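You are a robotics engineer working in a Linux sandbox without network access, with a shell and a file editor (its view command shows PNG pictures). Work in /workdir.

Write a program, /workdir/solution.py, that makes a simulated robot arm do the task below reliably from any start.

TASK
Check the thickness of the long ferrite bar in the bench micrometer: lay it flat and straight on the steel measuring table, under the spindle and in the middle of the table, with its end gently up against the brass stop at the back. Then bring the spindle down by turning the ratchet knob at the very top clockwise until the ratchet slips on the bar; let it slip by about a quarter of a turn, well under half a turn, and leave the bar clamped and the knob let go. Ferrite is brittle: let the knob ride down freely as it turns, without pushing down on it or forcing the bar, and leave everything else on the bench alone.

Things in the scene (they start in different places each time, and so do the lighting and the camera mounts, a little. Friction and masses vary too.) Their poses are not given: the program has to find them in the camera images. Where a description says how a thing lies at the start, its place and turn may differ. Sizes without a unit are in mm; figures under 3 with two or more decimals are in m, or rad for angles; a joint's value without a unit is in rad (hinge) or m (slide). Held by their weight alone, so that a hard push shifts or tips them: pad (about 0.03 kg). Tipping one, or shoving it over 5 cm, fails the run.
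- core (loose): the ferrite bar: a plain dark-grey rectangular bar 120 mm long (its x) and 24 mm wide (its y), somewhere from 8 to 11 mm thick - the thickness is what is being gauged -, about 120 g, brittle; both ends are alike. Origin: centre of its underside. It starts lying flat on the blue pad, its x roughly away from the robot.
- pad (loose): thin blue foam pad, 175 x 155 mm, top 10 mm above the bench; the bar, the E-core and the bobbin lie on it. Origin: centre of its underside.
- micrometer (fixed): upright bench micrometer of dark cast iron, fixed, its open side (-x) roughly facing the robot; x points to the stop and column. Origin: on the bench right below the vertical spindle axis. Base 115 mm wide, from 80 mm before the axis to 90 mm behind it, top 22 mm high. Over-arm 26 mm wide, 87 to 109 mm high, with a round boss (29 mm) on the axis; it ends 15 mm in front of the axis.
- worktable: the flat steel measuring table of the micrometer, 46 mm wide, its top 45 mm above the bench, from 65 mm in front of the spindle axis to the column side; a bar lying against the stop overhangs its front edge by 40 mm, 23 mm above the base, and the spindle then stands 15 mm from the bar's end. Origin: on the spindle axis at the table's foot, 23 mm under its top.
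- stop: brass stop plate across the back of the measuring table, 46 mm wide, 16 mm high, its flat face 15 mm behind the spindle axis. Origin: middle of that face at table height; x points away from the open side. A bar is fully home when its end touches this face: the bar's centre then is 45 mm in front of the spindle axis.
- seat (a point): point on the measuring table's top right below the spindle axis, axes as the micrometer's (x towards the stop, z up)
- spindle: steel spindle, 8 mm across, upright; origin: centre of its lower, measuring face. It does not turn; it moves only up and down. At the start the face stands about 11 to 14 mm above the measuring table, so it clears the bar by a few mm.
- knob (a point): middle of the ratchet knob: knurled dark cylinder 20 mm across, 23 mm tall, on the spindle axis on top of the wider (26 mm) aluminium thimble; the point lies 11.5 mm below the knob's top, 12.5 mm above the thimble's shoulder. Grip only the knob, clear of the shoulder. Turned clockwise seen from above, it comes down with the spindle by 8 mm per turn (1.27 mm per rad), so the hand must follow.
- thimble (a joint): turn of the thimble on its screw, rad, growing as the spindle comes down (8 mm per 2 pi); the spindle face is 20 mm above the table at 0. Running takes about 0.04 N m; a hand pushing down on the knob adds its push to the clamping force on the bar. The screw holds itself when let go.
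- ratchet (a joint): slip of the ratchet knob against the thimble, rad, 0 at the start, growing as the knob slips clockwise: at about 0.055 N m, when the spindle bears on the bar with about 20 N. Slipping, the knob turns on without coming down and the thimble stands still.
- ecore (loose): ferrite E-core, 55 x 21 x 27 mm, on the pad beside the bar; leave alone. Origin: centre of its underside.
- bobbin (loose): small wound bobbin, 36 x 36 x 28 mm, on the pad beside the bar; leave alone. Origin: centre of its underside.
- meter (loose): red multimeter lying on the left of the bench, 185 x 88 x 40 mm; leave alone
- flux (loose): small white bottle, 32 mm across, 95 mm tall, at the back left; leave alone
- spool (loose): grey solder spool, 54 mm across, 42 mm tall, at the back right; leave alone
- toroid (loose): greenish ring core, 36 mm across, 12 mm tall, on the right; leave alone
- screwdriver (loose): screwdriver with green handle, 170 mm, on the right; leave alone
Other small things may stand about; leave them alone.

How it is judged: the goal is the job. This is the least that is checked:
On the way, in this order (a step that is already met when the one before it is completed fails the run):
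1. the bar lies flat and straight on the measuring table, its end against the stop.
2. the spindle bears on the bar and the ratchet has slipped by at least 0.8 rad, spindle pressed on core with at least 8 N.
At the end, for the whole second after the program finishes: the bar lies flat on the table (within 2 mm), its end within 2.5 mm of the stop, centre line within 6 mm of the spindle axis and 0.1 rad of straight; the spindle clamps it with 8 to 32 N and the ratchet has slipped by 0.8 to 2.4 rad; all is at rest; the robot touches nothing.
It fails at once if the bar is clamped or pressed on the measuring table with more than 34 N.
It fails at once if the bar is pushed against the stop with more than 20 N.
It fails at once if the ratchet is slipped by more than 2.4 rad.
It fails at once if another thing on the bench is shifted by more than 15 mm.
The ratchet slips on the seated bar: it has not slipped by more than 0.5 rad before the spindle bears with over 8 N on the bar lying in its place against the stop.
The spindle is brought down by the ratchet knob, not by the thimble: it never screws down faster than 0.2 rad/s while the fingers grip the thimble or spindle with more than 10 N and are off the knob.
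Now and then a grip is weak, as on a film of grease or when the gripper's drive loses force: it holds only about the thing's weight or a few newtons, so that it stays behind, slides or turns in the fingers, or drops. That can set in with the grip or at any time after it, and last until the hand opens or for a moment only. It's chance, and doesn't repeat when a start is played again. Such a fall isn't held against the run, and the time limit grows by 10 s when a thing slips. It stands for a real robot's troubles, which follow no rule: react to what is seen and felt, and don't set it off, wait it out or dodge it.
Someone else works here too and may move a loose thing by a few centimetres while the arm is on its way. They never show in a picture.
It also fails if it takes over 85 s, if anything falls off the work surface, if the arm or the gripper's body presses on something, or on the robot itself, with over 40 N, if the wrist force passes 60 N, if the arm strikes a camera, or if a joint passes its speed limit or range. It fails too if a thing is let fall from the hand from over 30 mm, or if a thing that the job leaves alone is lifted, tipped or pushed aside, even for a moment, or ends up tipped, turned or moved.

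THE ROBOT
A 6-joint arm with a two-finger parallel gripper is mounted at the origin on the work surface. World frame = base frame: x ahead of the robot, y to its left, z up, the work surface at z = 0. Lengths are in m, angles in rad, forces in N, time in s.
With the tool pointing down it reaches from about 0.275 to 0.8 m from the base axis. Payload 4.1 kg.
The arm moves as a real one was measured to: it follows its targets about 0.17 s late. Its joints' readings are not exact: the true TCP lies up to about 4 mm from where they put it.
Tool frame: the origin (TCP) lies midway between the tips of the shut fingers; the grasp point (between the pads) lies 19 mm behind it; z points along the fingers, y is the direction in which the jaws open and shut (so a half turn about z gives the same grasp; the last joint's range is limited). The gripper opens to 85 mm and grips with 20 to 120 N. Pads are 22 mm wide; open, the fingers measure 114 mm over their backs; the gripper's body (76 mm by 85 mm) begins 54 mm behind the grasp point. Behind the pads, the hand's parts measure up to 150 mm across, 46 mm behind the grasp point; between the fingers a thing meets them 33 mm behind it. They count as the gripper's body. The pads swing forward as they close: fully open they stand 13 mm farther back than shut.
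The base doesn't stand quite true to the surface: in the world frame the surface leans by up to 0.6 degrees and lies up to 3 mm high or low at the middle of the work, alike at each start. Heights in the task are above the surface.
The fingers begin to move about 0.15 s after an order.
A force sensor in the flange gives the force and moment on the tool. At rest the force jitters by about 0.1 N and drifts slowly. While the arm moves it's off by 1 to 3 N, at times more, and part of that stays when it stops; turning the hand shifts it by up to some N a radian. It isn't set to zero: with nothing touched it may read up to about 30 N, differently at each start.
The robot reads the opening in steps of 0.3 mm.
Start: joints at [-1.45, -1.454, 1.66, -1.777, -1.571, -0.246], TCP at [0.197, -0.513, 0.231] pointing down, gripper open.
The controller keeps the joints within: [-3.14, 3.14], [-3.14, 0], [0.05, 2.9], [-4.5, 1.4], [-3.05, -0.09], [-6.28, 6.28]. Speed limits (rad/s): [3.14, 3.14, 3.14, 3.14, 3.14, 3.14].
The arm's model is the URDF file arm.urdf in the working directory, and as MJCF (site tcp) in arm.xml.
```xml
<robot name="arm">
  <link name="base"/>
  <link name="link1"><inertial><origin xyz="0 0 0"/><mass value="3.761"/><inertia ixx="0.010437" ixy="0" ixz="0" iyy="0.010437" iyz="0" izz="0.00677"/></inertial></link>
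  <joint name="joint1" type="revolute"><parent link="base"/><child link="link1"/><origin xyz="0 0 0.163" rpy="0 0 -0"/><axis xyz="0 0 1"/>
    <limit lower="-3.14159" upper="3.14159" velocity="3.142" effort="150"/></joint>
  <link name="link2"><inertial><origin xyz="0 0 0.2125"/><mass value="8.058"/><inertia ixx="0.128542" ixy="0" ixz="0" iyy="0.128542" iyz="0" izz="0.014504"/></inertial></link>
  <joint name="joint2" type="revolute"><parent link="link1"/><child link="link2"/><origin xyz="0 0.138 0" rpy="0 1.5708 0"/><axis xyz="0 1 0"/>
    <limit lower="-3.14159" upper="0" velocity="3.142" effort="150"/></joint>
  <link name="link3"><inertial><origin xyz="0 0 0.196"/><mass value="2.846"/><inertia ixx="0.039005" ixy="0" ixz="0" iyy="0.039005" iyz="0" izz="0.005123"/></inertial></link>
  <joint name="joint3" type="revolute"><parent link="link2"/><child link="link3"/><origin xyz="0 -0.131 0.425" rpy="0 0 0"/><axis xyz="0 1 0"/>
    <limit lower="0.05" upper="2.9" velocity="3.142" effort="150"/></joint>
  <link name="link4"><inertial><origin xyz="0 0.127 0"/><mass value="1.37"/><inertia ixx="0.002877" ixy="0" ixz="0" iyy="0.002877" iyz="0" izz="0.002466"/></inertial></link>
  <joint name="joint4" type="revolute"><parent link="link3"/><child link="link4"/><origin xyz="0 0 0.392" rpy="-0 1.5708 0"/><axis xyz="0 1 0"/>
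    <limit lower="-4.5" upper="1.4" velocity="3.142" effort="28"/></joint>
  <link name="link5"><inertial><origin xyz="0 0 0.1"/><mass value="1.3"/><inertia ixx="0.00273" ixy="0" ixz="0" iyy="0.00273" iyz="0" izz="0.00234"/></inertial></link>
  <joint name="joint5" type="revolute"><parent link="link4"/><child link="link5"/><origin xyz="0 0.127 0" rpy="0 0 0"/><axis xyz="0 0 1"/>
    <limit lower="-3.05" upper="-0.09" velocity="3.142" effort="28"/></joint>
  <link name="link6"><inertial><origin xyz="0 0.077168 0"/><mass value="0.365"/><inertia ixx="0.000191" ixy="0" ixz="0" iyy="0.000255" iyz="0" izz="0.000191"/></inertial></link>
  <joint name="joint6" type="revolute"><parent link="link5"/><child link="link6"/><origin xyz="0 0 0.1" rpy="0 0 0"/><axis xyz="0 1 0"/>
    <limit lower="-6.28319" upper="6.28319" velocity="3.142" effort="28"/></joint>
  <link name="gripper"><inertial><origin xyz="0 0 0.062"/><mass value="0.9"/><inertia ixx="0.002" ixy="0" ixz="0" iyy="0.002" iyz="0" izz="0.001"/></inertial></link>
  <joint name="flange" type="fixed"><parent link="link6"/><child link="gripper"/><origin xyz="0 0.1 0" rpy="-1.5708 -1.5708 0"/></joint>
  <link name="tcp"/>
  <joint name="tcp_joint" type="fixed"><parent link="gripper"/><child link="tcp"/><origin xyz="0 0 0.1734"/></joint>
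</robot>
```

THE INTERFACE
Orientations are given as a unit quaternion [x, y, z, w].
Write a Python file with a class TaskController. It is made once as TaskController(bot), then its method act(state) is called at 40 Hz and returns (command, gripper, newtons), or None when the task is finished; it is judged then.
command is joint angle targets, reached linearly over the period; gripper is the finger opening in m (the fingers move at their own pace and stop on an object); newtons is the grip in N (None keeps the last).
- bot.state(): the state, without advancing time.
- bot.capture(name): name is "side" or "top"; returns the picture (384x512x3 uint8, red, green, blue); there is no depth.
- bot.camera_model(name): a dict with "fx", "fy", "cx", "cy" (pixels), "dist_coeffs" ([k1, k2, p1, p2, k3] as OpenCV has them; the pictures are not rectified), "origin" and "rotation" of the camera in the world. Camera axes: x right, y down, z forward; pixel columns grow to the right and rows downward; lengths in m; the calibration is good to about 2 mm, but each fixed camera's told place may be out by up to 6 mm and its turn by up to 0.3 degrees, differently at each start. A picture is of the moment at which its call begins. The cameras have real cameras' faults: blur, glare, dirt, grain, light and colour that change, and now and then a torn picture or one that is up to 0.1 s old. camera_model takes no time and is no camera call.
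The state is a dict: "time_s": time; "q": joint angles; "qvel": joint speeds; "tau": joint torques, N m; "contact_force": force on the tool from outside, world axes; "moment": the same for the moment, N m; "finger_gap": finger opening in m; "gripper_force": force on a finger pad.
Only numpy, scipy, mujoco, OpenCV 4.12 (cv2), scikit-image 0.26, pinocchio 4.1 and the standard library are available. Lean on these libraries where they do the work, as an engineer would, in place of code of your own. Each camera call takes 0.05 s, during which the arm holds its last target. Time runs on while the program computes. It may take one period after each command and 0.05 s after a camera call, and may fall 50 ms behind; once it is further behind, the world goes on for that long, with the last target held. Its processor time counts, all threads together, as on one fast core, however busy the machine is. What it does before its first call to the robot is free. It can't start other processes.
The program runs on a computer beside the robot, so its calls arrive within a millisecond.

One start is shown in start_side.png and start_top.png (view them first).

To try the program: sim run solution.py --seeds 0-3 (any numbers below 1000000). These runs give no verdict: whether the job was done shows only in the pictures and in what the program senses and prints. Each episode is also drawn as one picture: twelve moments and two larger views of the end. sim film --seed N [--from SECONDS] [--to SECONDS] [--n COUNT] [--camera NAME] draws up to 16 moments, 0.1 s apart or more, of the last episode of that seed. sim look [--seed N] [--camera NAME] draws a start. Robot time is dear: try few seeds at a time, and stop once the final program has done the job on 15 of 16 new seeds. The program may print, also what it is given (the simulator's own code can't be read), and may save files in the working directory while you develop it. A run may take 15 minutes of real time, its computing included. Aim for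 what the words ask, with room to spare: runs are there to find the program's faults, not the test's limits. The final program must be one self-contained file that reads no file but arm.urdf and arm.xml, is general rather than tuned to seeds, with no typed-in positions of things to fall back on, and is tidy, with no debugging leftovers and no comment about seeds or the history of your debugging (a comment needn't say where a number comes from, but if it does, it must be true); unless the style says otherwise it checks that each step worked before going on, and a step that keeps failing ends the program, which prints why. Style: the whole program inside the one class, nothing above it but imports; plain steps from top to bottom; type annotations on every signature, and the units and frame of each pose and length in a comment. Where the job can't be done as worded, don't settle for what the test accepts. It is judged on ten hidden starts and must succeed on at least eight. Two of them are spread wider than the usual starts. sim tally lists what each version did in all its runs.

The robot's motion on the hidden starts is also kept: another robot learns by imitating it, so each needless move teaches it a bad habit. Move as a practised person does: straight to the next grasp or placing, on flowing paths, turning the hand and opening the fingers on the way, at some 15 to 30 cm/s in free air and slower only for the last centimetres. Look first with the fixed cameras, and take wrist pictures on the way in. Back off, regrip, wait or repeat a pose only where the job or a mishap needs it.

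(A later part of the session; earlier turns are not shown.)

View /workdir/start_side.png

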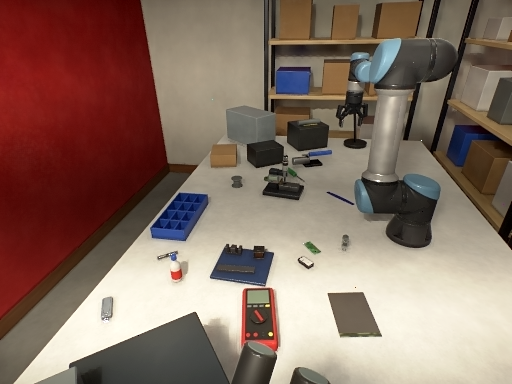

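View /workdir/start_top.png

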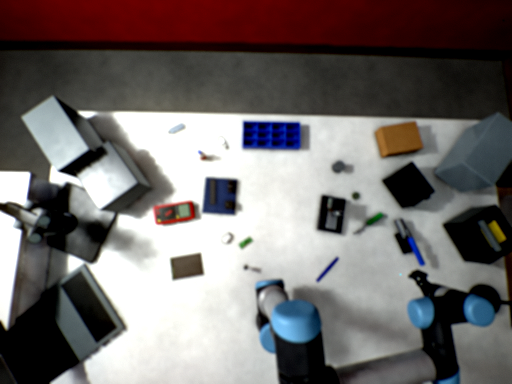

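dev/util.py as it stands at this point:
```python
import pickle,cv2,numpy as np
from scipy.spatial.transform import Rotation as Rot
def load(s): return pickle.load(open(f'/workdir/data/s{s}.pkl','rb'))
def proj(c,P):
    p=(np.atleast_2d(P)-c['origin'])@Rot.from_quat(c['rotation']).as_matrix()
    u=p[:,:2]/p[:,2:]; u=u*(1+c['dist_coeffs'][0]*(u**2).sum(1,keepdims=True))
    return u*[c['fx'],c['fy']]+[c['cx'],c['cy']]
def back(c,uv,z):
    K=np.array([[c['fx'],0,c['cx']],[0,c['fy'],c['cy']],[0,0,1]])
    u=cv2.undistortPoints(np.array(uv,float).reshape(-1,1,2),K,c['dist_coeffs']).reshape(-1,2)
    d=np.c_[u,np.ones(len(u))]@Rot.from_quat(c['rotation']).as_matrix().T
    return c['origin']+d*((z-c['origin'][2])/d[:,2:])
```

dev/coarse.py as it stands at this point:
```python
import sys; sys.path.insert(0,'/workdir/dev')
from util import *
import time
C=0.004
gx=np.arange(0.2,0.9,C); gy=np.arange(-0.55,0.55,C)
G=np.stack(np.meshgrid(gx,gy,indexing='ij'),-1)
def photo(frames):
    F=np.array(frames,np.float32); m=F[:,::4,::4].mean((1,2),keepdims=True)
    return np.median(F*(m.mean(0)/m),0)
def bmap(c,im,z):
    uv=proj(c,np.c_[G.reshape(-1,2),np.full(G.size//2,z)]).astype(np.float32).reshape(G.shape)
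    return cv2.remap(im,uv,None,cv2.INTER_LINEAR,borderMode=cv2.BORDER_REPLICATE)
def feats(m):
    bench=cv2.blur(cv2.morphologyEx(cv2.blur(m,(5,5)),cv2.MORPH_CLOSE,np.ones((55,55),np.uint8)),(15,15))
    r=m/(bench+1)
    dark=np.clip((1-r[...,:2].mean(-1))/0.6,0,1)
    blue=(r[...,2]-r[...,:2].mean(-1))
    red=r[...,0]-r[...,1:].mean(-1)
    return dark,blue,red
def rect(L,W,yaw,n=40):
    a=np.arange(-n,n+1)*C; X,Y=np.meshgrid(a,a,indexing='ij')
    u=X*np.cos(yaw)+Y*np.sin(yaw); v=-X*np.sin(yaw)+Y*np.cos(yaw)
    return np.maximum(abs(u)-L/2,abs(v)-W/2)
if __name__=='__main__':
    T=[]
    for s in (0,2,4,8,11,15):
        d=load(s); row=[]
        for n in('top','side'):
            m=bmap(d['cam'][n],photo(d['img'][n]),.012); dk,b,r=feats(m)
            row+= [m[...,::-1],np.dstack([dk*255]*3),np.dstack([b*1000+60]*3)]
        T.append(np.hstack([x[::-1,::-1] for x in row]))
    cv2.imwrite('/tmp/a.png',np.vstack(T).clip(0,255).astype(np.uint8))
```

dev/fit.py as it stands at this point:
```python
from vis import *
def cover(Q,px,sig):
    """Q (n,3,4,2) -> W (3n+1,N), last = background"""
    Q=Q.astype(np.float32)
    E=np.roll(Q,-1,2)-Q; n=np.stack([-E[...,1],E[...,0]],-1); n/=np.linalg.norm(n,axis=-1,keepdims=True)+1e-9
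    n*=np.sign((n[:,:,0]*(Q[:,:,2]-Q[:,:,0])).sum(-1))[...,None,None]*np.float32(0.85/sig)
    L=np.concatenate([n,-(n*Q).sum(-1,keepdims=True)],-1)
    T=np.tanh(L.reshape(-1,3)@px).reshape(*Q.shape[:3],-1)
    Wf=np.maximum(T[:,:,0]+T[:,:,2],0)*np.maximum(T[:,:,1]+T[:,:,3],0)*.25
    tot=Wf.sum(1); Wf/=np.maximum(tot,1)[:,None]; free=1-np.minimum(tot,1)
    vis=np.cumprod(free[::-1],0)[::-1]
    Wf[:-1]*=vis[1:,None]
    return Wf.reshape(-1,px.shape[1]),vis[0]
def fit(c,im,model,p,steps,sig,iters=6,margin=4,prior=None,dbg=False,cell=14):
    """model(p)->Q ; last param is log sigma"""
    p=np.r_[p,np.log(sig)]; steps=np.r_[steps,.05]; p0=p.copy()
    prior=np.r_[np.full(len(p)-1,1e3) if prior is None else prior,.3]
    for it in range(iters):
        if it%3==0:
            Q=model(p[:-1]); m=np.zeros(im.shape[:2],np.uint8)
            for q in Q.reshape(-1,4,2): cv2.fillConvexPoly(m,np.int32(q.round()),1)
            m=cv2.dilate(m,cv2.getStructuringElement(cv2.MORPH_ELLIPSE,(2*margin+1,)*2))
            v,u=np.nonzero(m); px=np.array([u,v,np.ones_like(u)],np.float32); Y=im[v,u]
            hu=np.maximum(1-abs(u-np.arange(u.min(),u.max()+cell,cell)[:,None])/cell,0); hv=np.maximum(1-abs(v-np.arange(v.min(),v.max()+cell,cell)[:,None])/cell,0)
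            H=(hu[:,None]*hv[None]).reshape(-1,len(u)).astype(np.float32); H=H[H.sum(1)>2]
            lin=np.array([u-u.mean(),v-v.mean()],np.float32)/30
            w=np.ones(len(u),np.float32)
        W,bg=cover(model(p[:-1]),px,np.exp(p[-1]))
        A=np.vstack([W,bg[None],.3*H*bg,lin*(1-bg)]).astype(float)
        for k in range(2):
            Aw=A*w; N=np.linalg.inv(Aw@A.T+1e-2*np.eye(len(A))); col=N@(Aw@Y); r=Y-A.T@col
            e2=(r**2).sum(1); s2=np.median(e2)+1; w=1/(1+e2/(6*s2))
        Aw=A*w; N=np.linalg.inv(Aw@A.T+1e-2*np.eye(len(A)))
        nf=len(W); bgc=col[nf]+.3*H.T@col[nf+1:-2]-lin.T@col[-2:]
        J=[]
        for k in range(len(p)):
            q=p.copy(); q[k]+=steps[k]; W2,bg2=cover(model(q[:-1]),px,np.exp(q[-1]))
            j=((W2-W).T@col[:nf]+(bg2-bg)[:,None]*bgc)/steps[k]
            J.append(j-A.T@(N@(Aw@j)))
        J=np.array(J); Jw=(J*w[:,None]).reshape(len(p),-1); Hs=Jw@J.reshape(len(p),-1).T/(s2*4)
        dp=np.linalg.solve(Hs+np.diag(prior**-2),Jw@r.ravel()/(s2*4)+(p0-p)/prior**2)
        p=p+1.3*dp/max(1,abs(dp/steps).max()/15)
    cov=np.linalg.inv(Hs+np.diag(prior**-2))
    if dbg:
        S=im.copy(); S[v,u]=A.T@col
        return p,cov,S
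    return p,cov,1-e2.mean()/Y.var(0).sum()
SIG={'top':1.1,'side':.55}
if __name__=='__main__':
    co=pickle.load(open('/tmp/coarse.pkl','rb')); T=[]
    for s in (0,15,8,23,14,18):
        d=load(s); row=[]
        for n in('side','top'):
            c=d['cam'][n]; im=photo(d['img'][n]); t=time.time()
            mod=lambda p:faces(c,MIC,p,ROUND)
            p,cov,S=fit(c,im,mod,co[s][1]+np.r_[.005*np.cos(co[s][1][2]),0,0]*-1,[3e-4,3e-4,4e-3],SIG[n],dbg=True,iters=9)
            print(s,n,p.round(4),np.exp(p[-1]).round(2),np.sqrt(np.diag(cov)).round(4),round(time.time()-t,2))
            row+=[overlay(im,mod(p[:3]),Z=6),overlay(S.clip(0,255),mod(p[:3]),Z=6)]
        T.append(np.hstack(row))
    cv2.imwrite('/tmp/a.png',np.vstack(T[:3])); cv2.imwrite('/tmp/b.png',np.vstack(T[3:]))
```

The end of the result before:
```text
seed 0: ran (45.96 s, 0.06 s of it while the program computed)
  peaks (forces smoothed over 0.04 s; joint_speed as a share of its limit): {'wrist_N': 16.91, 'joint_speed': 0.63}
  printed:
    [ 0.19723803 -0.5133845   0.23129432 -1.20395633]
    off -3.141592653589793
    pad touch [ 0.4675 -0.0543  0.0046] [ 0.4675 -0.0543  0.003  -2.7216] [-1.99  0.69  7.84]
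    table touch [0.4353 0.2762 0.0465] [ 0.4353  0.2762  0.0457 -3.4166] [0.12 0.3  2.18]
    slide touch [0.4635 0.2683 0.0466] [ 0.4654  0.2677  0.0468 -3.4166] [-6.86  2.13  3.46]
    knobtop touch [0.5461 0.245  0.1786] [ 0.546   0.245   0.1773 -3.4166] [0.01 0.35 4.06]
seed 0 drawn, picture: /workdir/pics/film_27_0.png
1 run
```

```bash
cd /workdir; python -c "import matplotlib; print(matplotlib.__version__)"; cp data/log.pkl data/log1.pkl; cp data/pics.pkl data/pics1.pkl
```

View /workdir/pics/film_27_0.png

```text
Traceback (most recent call last):
  File "<string>", line 1, in <module>
    import matplotlib; print(matplotlib.__version__)
    ^^^^^^^^^^^^^^^^^
ModuleNotFoundError: No module named 'matplotlib'
```

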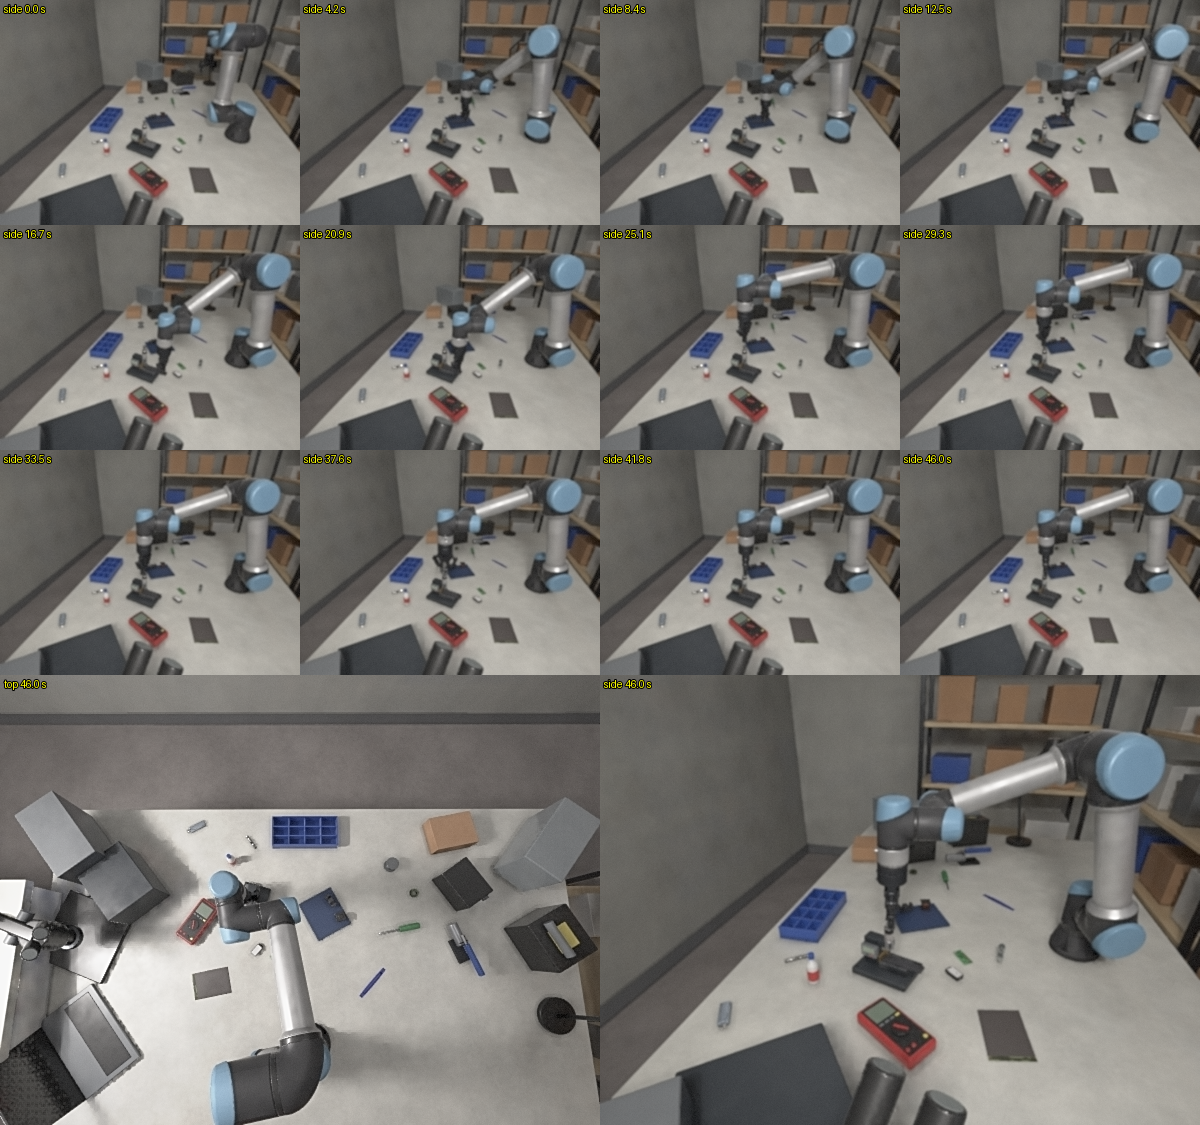

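```bash
cd /workdir; cat > dev/plot.py <<'E'
import pickle,cv2,numpy as np
def plot(t,rows,out,tags=None,W=1800,H=170):
    im=np.full((H*len(rows)+20,W,3),255,np.uint8); X=lambda v:(70+(v-t[0])/(t[-1]-t[0])*(W-80))
    cols=[(0,0,220),(0,150,0),(220,0,0),(0,0,0)]
    for k,(name,Y) in enumerate(rows):
        Y=np.array(Y,float).reshape(len(t),-1); lo,hi=np.nanmin(Y),np.nanmax(Y)+1e-9
        for v in np.linspace(lo,hi,5):
            y=int(k*H+H-12-(v-lo)/(hi-lo)*(H-24)); cv2.line(im,(70,y),(W,y),(225,225,225)); cv2.putText(im,'%.4g'%v,(0,y+4),0,.4,(0,0,0))
        for j in range(Y.shape[1]):
            cv2.polylines(im,[np.c_[X(t),k*H+H-12-(np.nan_to_num(Y[:,j],nan=lo)-lo)/(hi-lo)*(H-24)].astype(np.int32)],False,cols[j%4],1,cv2.LINE_AA)
        cv2.putText(im,name,(75,k*H+25),0,.55,(120,0,120),1)
    for v in np.arange(np.ceil(t[0]),t[-1]): cv2.putText(im,'%d'%v,(int(X(v)),H*len(rows)+15),0,.4,(0,0,0))
    if tags is not None:
        for i in range(len(t)):
            if i==0 or tags[i]!=tags[i-1]:
                x=int(X(t[i])); cv2.line(im,(x,0),(x,H*len(rows)),(180,180,180)); cv2.putText(im,tags[i],(x,10),0,.4,(0,0,0))
    cv2.imwrite(out,im)
def arr(L): return {k:np.array([l[k] for l in L]) for k in L[0]}
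E
python - <<'E'
import sys; sys.path.insert(0,'dev')
from plot import *
from util import *
A=arr(pickle.load(open('data/log1.pkl','rb'))); t=A['time_s']
for out,(a,b) in (('/tmp/a.png',(0,24)),('/tmp/b.png',(30,47))):
    k=(t>a)&(t<b); F=A['contact_force'][k]; M=A['moment'][k]
    plot(t[k],[('F',F-F[0]),('Mxy',(M-M[0])[:,:2]),('Mz',M[:,2]),('gap',np.c_[A['finger_gap'],A['cg']][k]),('gf',A['gripper_force'][k]),('p',(A['p'][k]-A['p'][k][0])*1e3),('tau6',A['tau'][k,5])],out,A['tag'][k])
P=pickle.load(open('data/pics1.pkl','rb')); d=load(0); T=[]
for tag,p,x,ims in P[:12]:
    r=[]
    for n in('side','top'):
        u,v=proj(d['cam'][n],p+[.02,0,0])[0].astype(int); r.append(cv2.resize(ims[n][v-45:v+30,u-37:u+38,::-1],None,fx=4,fy=4,interpolation=cv2.INTER_CUBIC))
    r=np.hstack(r); cv2.putText(r,tag,(5,15),0,.6,(0,0,255),2); T.append(r)
cv2.imwrite('/tmp/c.png',np.vstack([np.hstack(T[i:i+3]) for i in range(0,12,3)]))
print(A['q'][-1],A['q'][300])
E
```

View /tmp/a.png

View /tmp/b.png

View /tmp/c.png

```text
[ 0.197868 -1.315188  1.685124 -1.94076  -1.570764  6.283188] [-0.404376 -1.350876  2.201832 -2.421768 -1.570788  2.317212]
```

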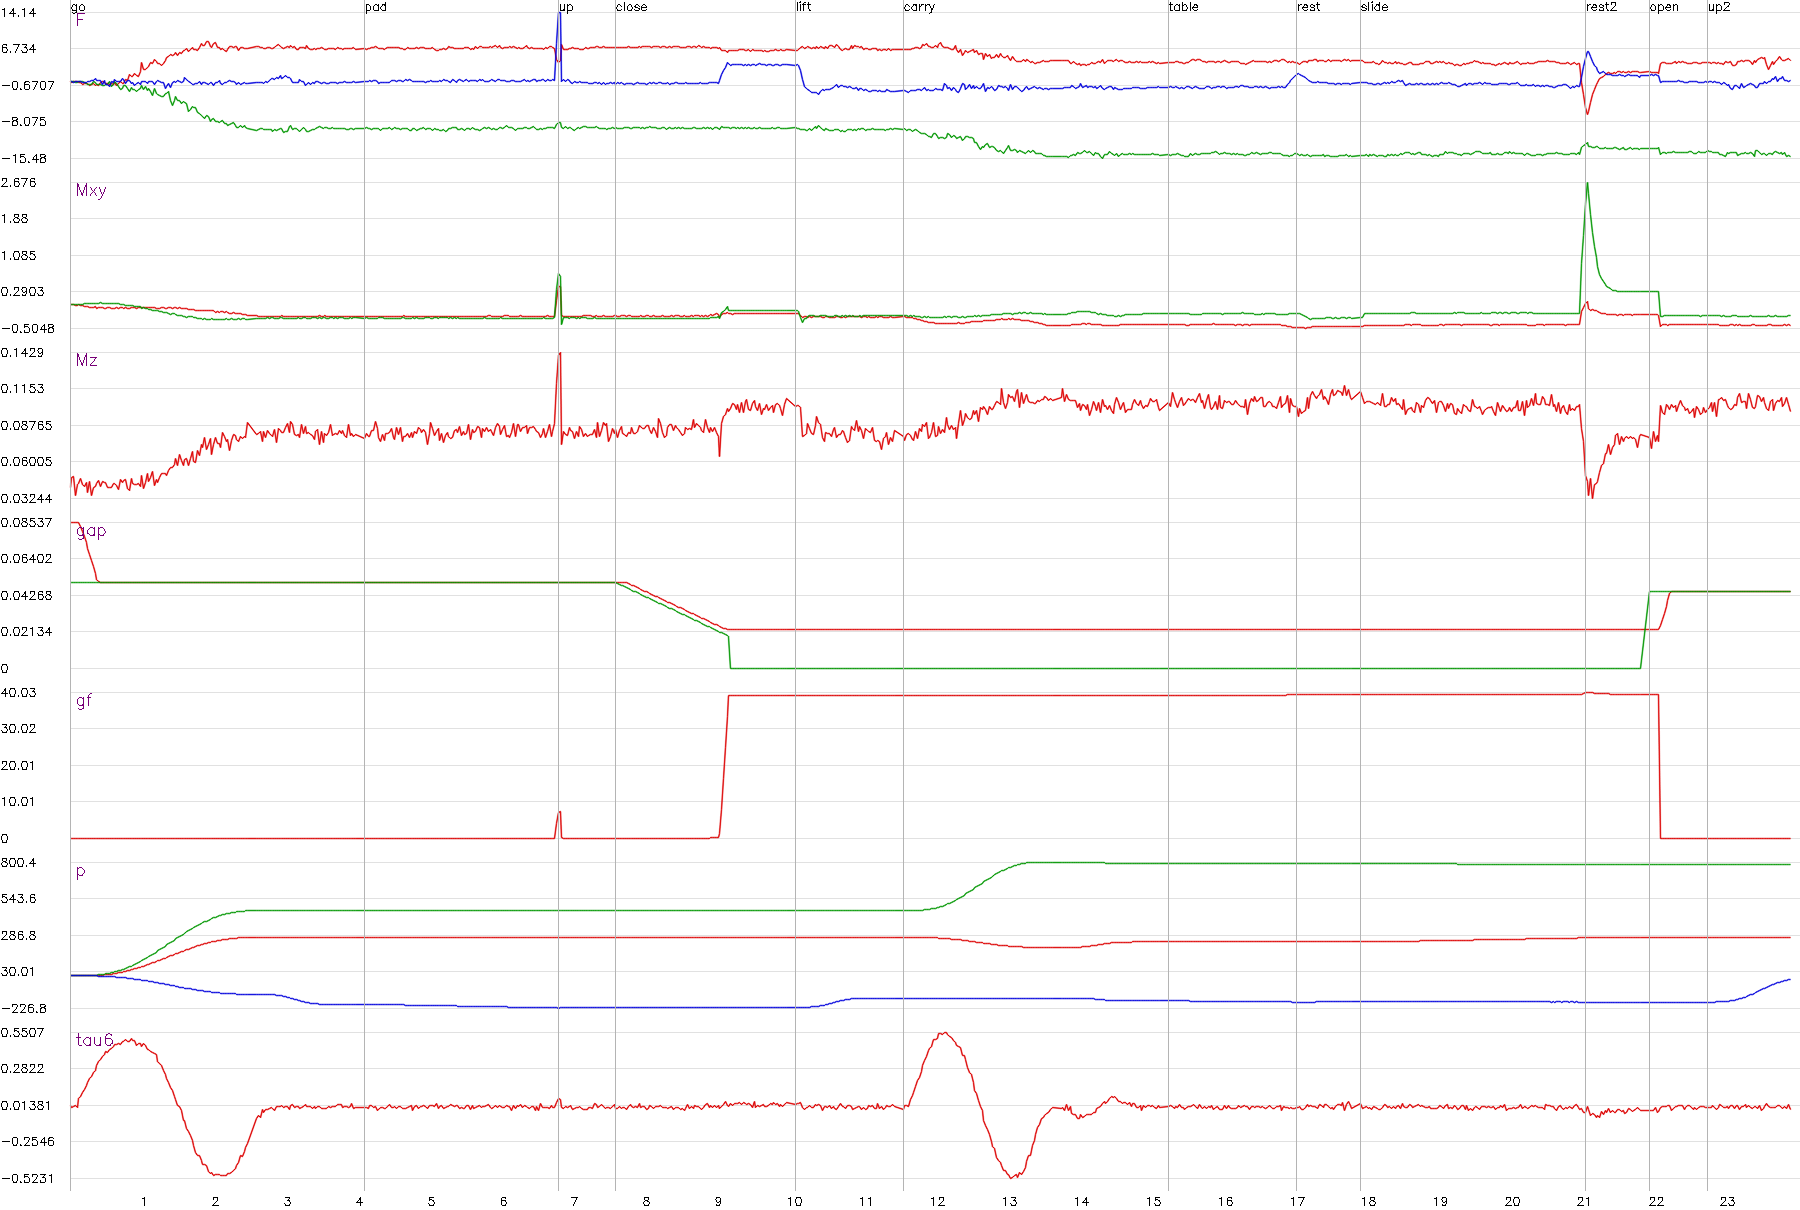

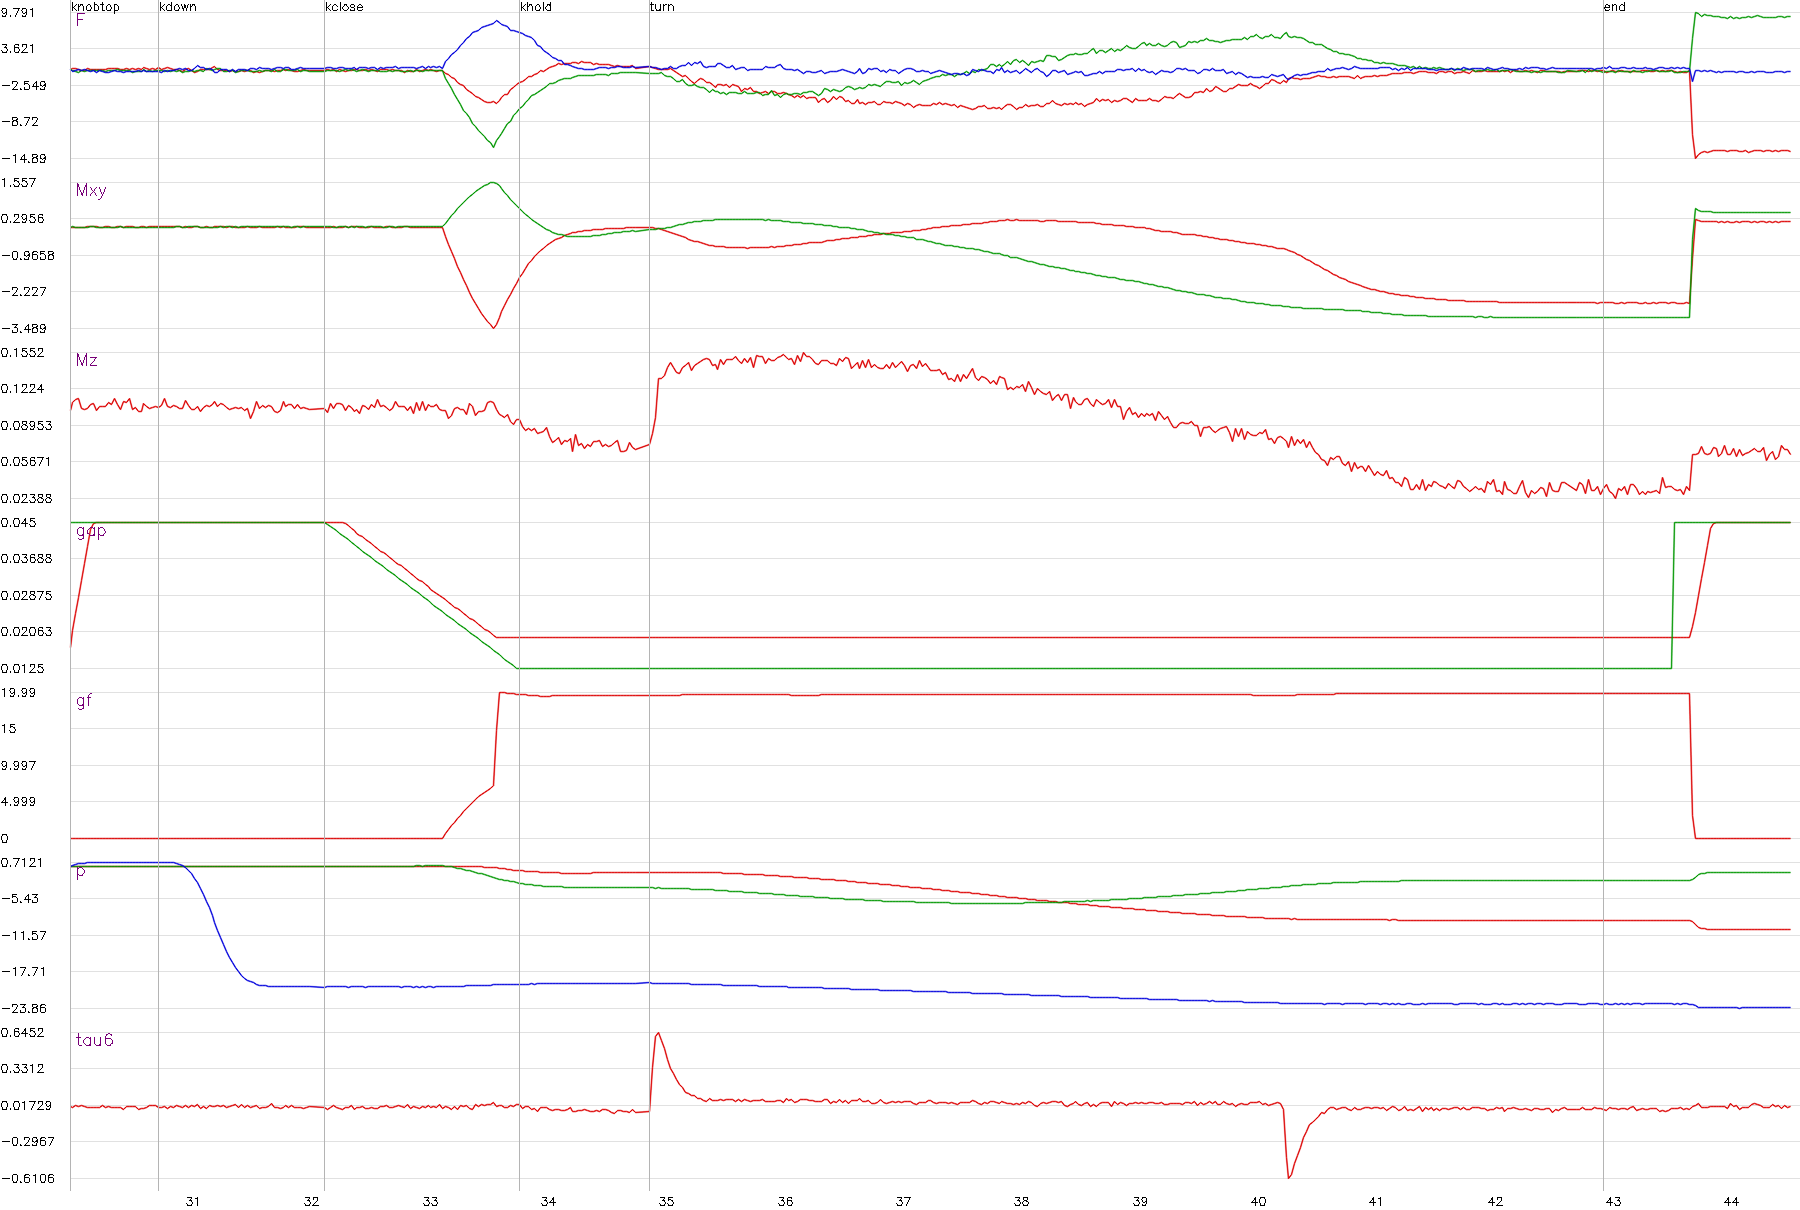

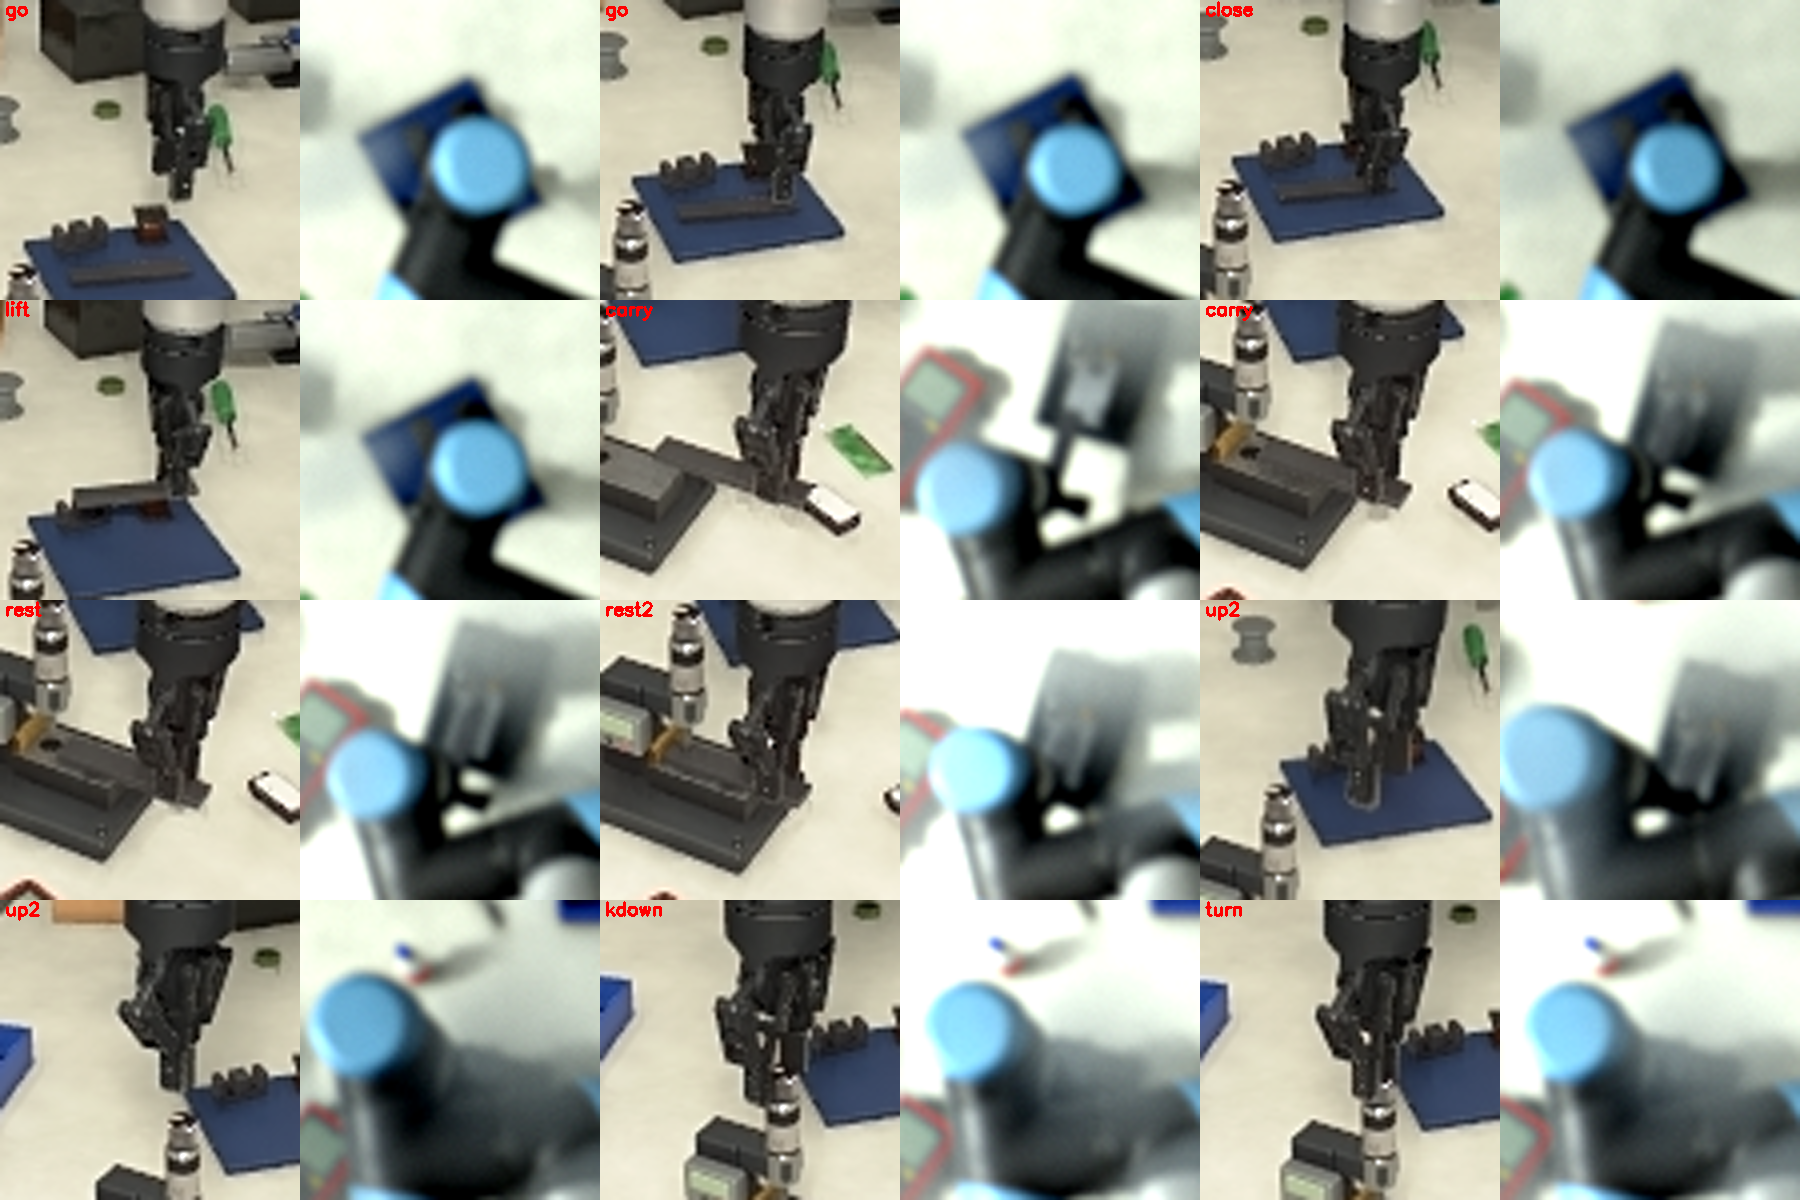

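```bash
cd /workdir; cat > dev/cov.py <<'E'
from util import *
import mujoco
d=load(0); C=d['cam']
# state: top6 side6 robot(translation 3 + linear field 9) mic3 bar3 
def cam(n,e): c=dict(C[n]); c['origin']=c['origin']+e[:3]; c['rotation']=(Rot.from_rotvec(e[3:])*Rot.from_quat(c['rotation'])).as_quat(); return c
def study(mic,bar,use):
    mic=np.array([*mic,.03]); bar=np.array([*bar,.015])
    def rob(x,p): return p+x[12:15]+x[15:24].reshape(3,3)@(p-[.55,0,0])   # true position of robot-frame point
    def h(x):
        t,s=cam('top',x[:6]),cam('side',x[6:12]); m=rob(x,mic+x[24:27]); b=rob(x,bar+x[27:30]); r=[]
        if 'top' in use: r+=list(proj(t,m)[0]/.25)+list(proj(t,b)[0]/.3)
        r+=list(proj(s,m)[0]/.2)+list(proj(s,b)[0]/.3)
        r+=[m[2]/.002,b[2]/.002,x[26]/.0007,x[29]/.0007]
        if 'y' in use: r+=[x[28]/.0006]
        cap=mic+[-.15,0,.34]
        if 'cap' in use: r+=list(proj(t,rob(x,cap))[0]/.2)
        if 'caps' in use: r+=list(proj(s,rob(x,cap))[0]/.25)
        if 'hand' in use: r+=[proj(s,rob(x,mic+[-.13,0,.04]))[0][1]/.25]
        if 'handtop' in use: r+=[proj(t,rob(x,mic+[-.05,0,.03]))[0][0]/.3]
        return np.array(r)
    x=np.zeros(30); J=np.array([(h(x+1e-6*e)-h(x))/1e-6 for e in np.eye(30)]).T
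    pr=np.r_[[.003]*3,[.0026]*3,[.003]*3,[.0026]*3,[.0013]*3,[.0025]*9,[1]*6]
    P=np.linalg.inv(J.T@J+np.diag(pr**-2)); return np.sqrt(np.diag(P))[24:26]*1e3
for use in ('top','top y','top cap','top cap caps','top y cap','top hand','top y hand','top y cap hand','top handtop','y','hand','caps','y caps'):
    print(use.ljust(16),*[study(m,b,use.split()).round(1) for m,b in(((.6,.22),(.55,-.15)),((.58,-.2),(.55,.2)),((.6,-.1),(.6,.12)))])
E
python dev/cov.py; python - <<'E'
import sys; sys.path.insert(0,'dev')
from plot import *
A=arr(pickle.load(open('data/log1.pkl','rb'))); t=A['time_s']
np.set_printoptions(suppress=True,linewidth=200,precision=3)
for a,b in((6.8,7.1),(8.7,9.25),(16.7,17.1),(20.85,21.3)):
    k=np.nonzero((t>a)&(t<b))[0]; F0=A['contact_force'][k[0]-10:k[0]].mean(0); M0=A['moment'][k[0]-10:k[0]].mean(0)
    for i in k: print(round(t[i],3),A['p'][i]*1e3,(A['contact_force'][i]-F0).round(1),A['moment'][i]-M0,round(A['finger_gap'][i]*1e3,1),round(A['gripper_force'][i],2))
    print()
E
```

```text
top              [3.4 3.8] [3.6 4.2] [3.6 4.2]
top y            [3.4 1.9] [3.6 2.2] [3.6 1.8]
top cap          [1.7 1.8] [1.8 1.9] [1.8 1.8]
top cap caps     [1.4 1.6] [1.5 1.8] [1.5 1.7]
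top y cap        [1.7 1.5] [1.8 1.6] [1.7 1.5]
top hand         [3.3 1.9] [3.5 2.6] [3.5 2.5]
top y hand       [3.2 1.5] [3.5 1.9] [3.4 1.7]
top y cap hand   [1.7 1.3] [1.7 1.5] [1.7 1.4]
top handtop      [3.4 1.6] [3.6 1.8] [3.6 1.7]
y                [4.5 2.9] [5.1 4.5] [5.  3.5]
hand             [4.3 2.2] [4.9 3.5] [4.7 3.2]
caps             [1.8 2.9] [2.  4.1] [1.9 3.8]
y caps           [1.7 2.4] [1.9 3.3] [1.9 2.9]
6.825 [467.607 -54.341   4.509] [-2.7  1.1 13.1] [0.604 0.902 0.054] 50.1 6.97
6.85 [467.778 -54.377   4.558] [-2.2  1.  13. ] [0.609 0.846 0.057] 50.1 7.16
6.875 [467.692 -54.348   4.828] [ 0.9 -0.  -0.9] [-0.022 -0.202 -0.013] 50.1 0.14
6.9 [467.503 -54.312   5.298] [-0.2 -0.2 -0.5] [-0.039 -0.046 -0.004] 50.1 0.0
6.925 [467.461 -54.295   5.996] [-0.1  0.2 -0.9] [-0.036 -0.054 -0.005] 50.1 0.0
6.95 [467.454 -54.307   6.703] [-0.1 -0.2 -0.6] [-0.047 -0.053 -0.007] 50.1 0.0
6.975 [467.495 -54.322   7.346] [ 0.1 -0.1 -0.8] [-0.033 -0.063 -0.001] 50.1 0.0
7.0 [467.532 -54.334   7.894] [ 0.   0.  -1.1] [-0.032 -0.056 -0.003] 50.1 0.0
7.025 [467.546 -54.328   8.315] [ 0.3 -0.4 -1.4] [-0.044 -0.059 -0.004] 50.1 0.0
7.05 [467.512 -54.314   8.615] [ 0.2 -0.5 -1.1] [-0.038 -0.057 -0.009] 50.1 0.0
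7.075 [467.535 -54.331   8.874] [ 0.2 -0.2 -1.1] [-0.033 -0.068 -0.003] 50.1 0.0

8.725 [467.481 -54.319   9.611] [ 0.1  0.  -0. ] [ 0.005 -0.001  0.001] 31.2 0.0
8.75 [467.47  -54.305   9.609] [-0.1 -0.  -0.1] [ 0.005 -0.001  0.004] 30.6 0.0
8.775 [467.472 -54.316   9.605] [ 0.3 -0.  -0.1] [0.003 0.003 0.003] 30.1 0.0
8.8 [467.487 -54.321   9.621] [ 0.  -0.   0.1] [-0.001  0.001  0.002] 29.5 0.0
8.825 [467.489 -54.308   9.617] [-0.1 -0.   0. ] [ 0.008  0.    -0.001] 29.0 0.0
8.85 [467.49  -54.33    9.626] [ 0.1  0.  -0.1] [ 0.001  0.005 -0.002] 28.7 0.0
8.875 [467.484 -54.306   9.622] [-0.  -0.2 -0.2] [0.003 0.    0.007] 28.2 0.0
8.9 [467.484 -54.315   9.617] [-0.1  0.  -0.1] [-0.004 -0.006  0.001] 27.6 0.0
8.925 [467.481 -54.307   9.607] [-0.  -0.   0.2] [ 0.004 -0.005 -0.003] 27.1 0.0
8.95 [467.476 -54.303   9.616] [-0.3  0.2  0.2] [0.034 0.019 0.001] 26.6 0.07
8.975 [467.466 -54.318   9.604] [ 0.  -0.2  0.1] [ 0.023  0.013 -0.002] 26.0 0.09
9.0 [467.451 -54.296   9.597] [-0.1  0.1  0.1] [0.035 0.022 0.001] 25.5 0.11
9.025 [467.449 -54.297   9.594] [-0.1  0.1  0.2] [ 0.048  0.028 -0.003] 25.2 0.1
9.05 [467.462 -54.28    9.598] [-0.2  0.   0. ] [ 0.044  0.034 -0.005] 24.7 0.09
9.075 [467.469 -54.307   9.608] [-0.  -0.2  0.5] [-0.035 -0.007 -0.021] 24.1 1.25
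9.1 [467.527 -54.334   9.648] [-0.6  0.3  1.7] [0.043 0.139 0.004] 23.8 7.78
9.125 [467.55  -54.346   9.689] [-0.6  0.2  2.6] [0.05  0.156 0.01 ] 23.3 16.2
9.15 [467.586 -54.347   9.739] [-0.7  0.1  3.2] [0.063 0.195 0.011] 23.0 24.74
9.175 [467.613 -54.375   9.765] [-1.   0.2  4.2] [0.084 0.252 0.016] 22.8 33.24
9.2 [467.617 -54.358   9.776] [-0.7  0.   4. ] [0.05  0.182 0.013] 22.5 39.02
9.225 [467.615 -54.378   9.777] [-0.7 -0.2  3.7] [0.052 0.171 0.016] 22.5 38.95

16.725 [435.211 276.208  48.183] [-0.   0.1 -0.3] [ 0.002  0.    -0.   ] 22.5 39.19
16.75 [435.222 276.226  48.065] [-0.3  0.2 -0.1] [ 0.007  0.006 -0.002] 22.5 39.19
16.775 [435.225 276.199  47.941] [-0.1 -0.  -0.1] [ 0.003  0.    -0.005] 22.5 39.19
16.8 [435.217 276.206  47.798] [ 0.1 -0.1 -0.1] [ 0.005  0.001 -0.004] 22.5 39.19
16.825 [435.242 276.202  47.697] [ 0.1 -0.1 -0.1] [-0.004 -0.003 -0.006] 22.5 39.19
16.85 [435.207 276.226  47.553] [-0.   0.   0.1] [ 0.004 -0.002 -0.001] 22.5 39.19
16.875 [435.235 276.202  47.435] [ 0.2 -0.1  0. ] [-0.001 -0.004  0.003] 22.5 39.19
16.9 [435.245 276.219  47.328] [ 0.4 -0.2  0.1] [-0.015 -0.004 -0.005] 22.5 39.19
16.925 [435.215 276.196  47.193] [ 0.3 -0.4 -0.1] [-0.015 -0.001 -0.002] 22.5 39.19
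16.95 [435.215 276.193  47.051] [ 0.1 -0.5  0. ] [-0.017 -0.009 -0.002] 22.5 39.2
16.975 [435.246 276.214  46.958] [-0.1 -0.5  0.5] [-0.041 -0.003  0.004] 22.5 39.25
17.0 [435.262 276.223  46.845] [-0.  -0.5  0.9] [-0.041 -0.    -0.009] 22.5 39.29
17.025 [435.273 276.23   46.734] [-0.2 -0.5  1.4] [-0.044  0.009  0.002] 22.5 39.33
17.05 [435.282 276.222  46.617] [-0.1 -0.5  1.8] [-0.055  0.01  -0.004] 22.5 39.36
17.075 [435.281 276.225  46.509] [-0.2 -0.1  2.1] [-0.057  0.02  -0.004] 22.5 39.4

20.875 [461.613 268.784  46.738] [-0.1 -0.2  0.1] [-0.001  0.004 -0.006] 22.5 39.24
20.9 [461.85  268.701  46.713] [-0.2 -0.1 -0.3] [-0.003  0.001  0.001] 22.5 39.23
20.925 [462.082 268.654  46.739] [-0.5  0.  -0.5] [ 0.002  0.004 -0.003] 22.5 39.23
20.95 [462.337 268.584  46.756] [-0.2  0.1 -0.2] [ 0.005  0.001 -0.001] 22.5 39.23
20.975 [462.554 268.5    46.716] [-0.1 -0.  -0.3] [ 0.003  0.001 -0.003] 22.5 39.23
21.0 [462.814 268.446  46.733] [-0.4 -0.1  0. ] [0.002 0.004 0.   ] 22.5 39.23
21.025 [463.042 268.364  46.719] [-0.2  0.2 -0.1] [-0.001  0.002  0.   ] 22.5 39.23
21.05 [463.276 268.301  46.703] [-0.3 -0.1 -0.1] [-0.004  0.     0.002] 22.5 39.22
21.075 [463.437 268.277  46.704] [-4.   1.2  1.7] [ 0.296  1.081 -0.017] 22.5 39.45
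21.1 [463.49  268.293  46.646] [-6.5  1.6  3.9] [ 0.369  1.702 -0.027] 22.5 39.66
21.125 [463.568 268.302  46.633] [-9.   1.9  5.5] [ 0.469  2.369 -0.052] 22.5 39.86
21.15 [463.61  268.306  46.589] [-10.6   2.3   7. ] [ 0.51   2.863 -0.057] 22.5 40.03
21.175 [463.594 268.345  46.601] [-10.    1.6   7. ] [ 0.348  2.613 -0.067] 22.5 40.01
21.2 [463.526 268.361  46.587] [-8.2  1.5  6. ] [ 0.298  2.146 -0.054] 22.5 39.88
21.225 [463.482 268.414  46.595] [-6.4  1.3  4.9] [ 0.328  1.771 -0.069] 22.5 39.78
21.25 [463.445 268.432  46.612] [-5.5  1.3  4.2] [ 0.315  1.452 -0.059] 22.5 39.7
21.275 [463.445 268.434  46.619] [-4.6  1.4  3.8] [ 0.3    1.208 -0.058] 22.5 39.64
```

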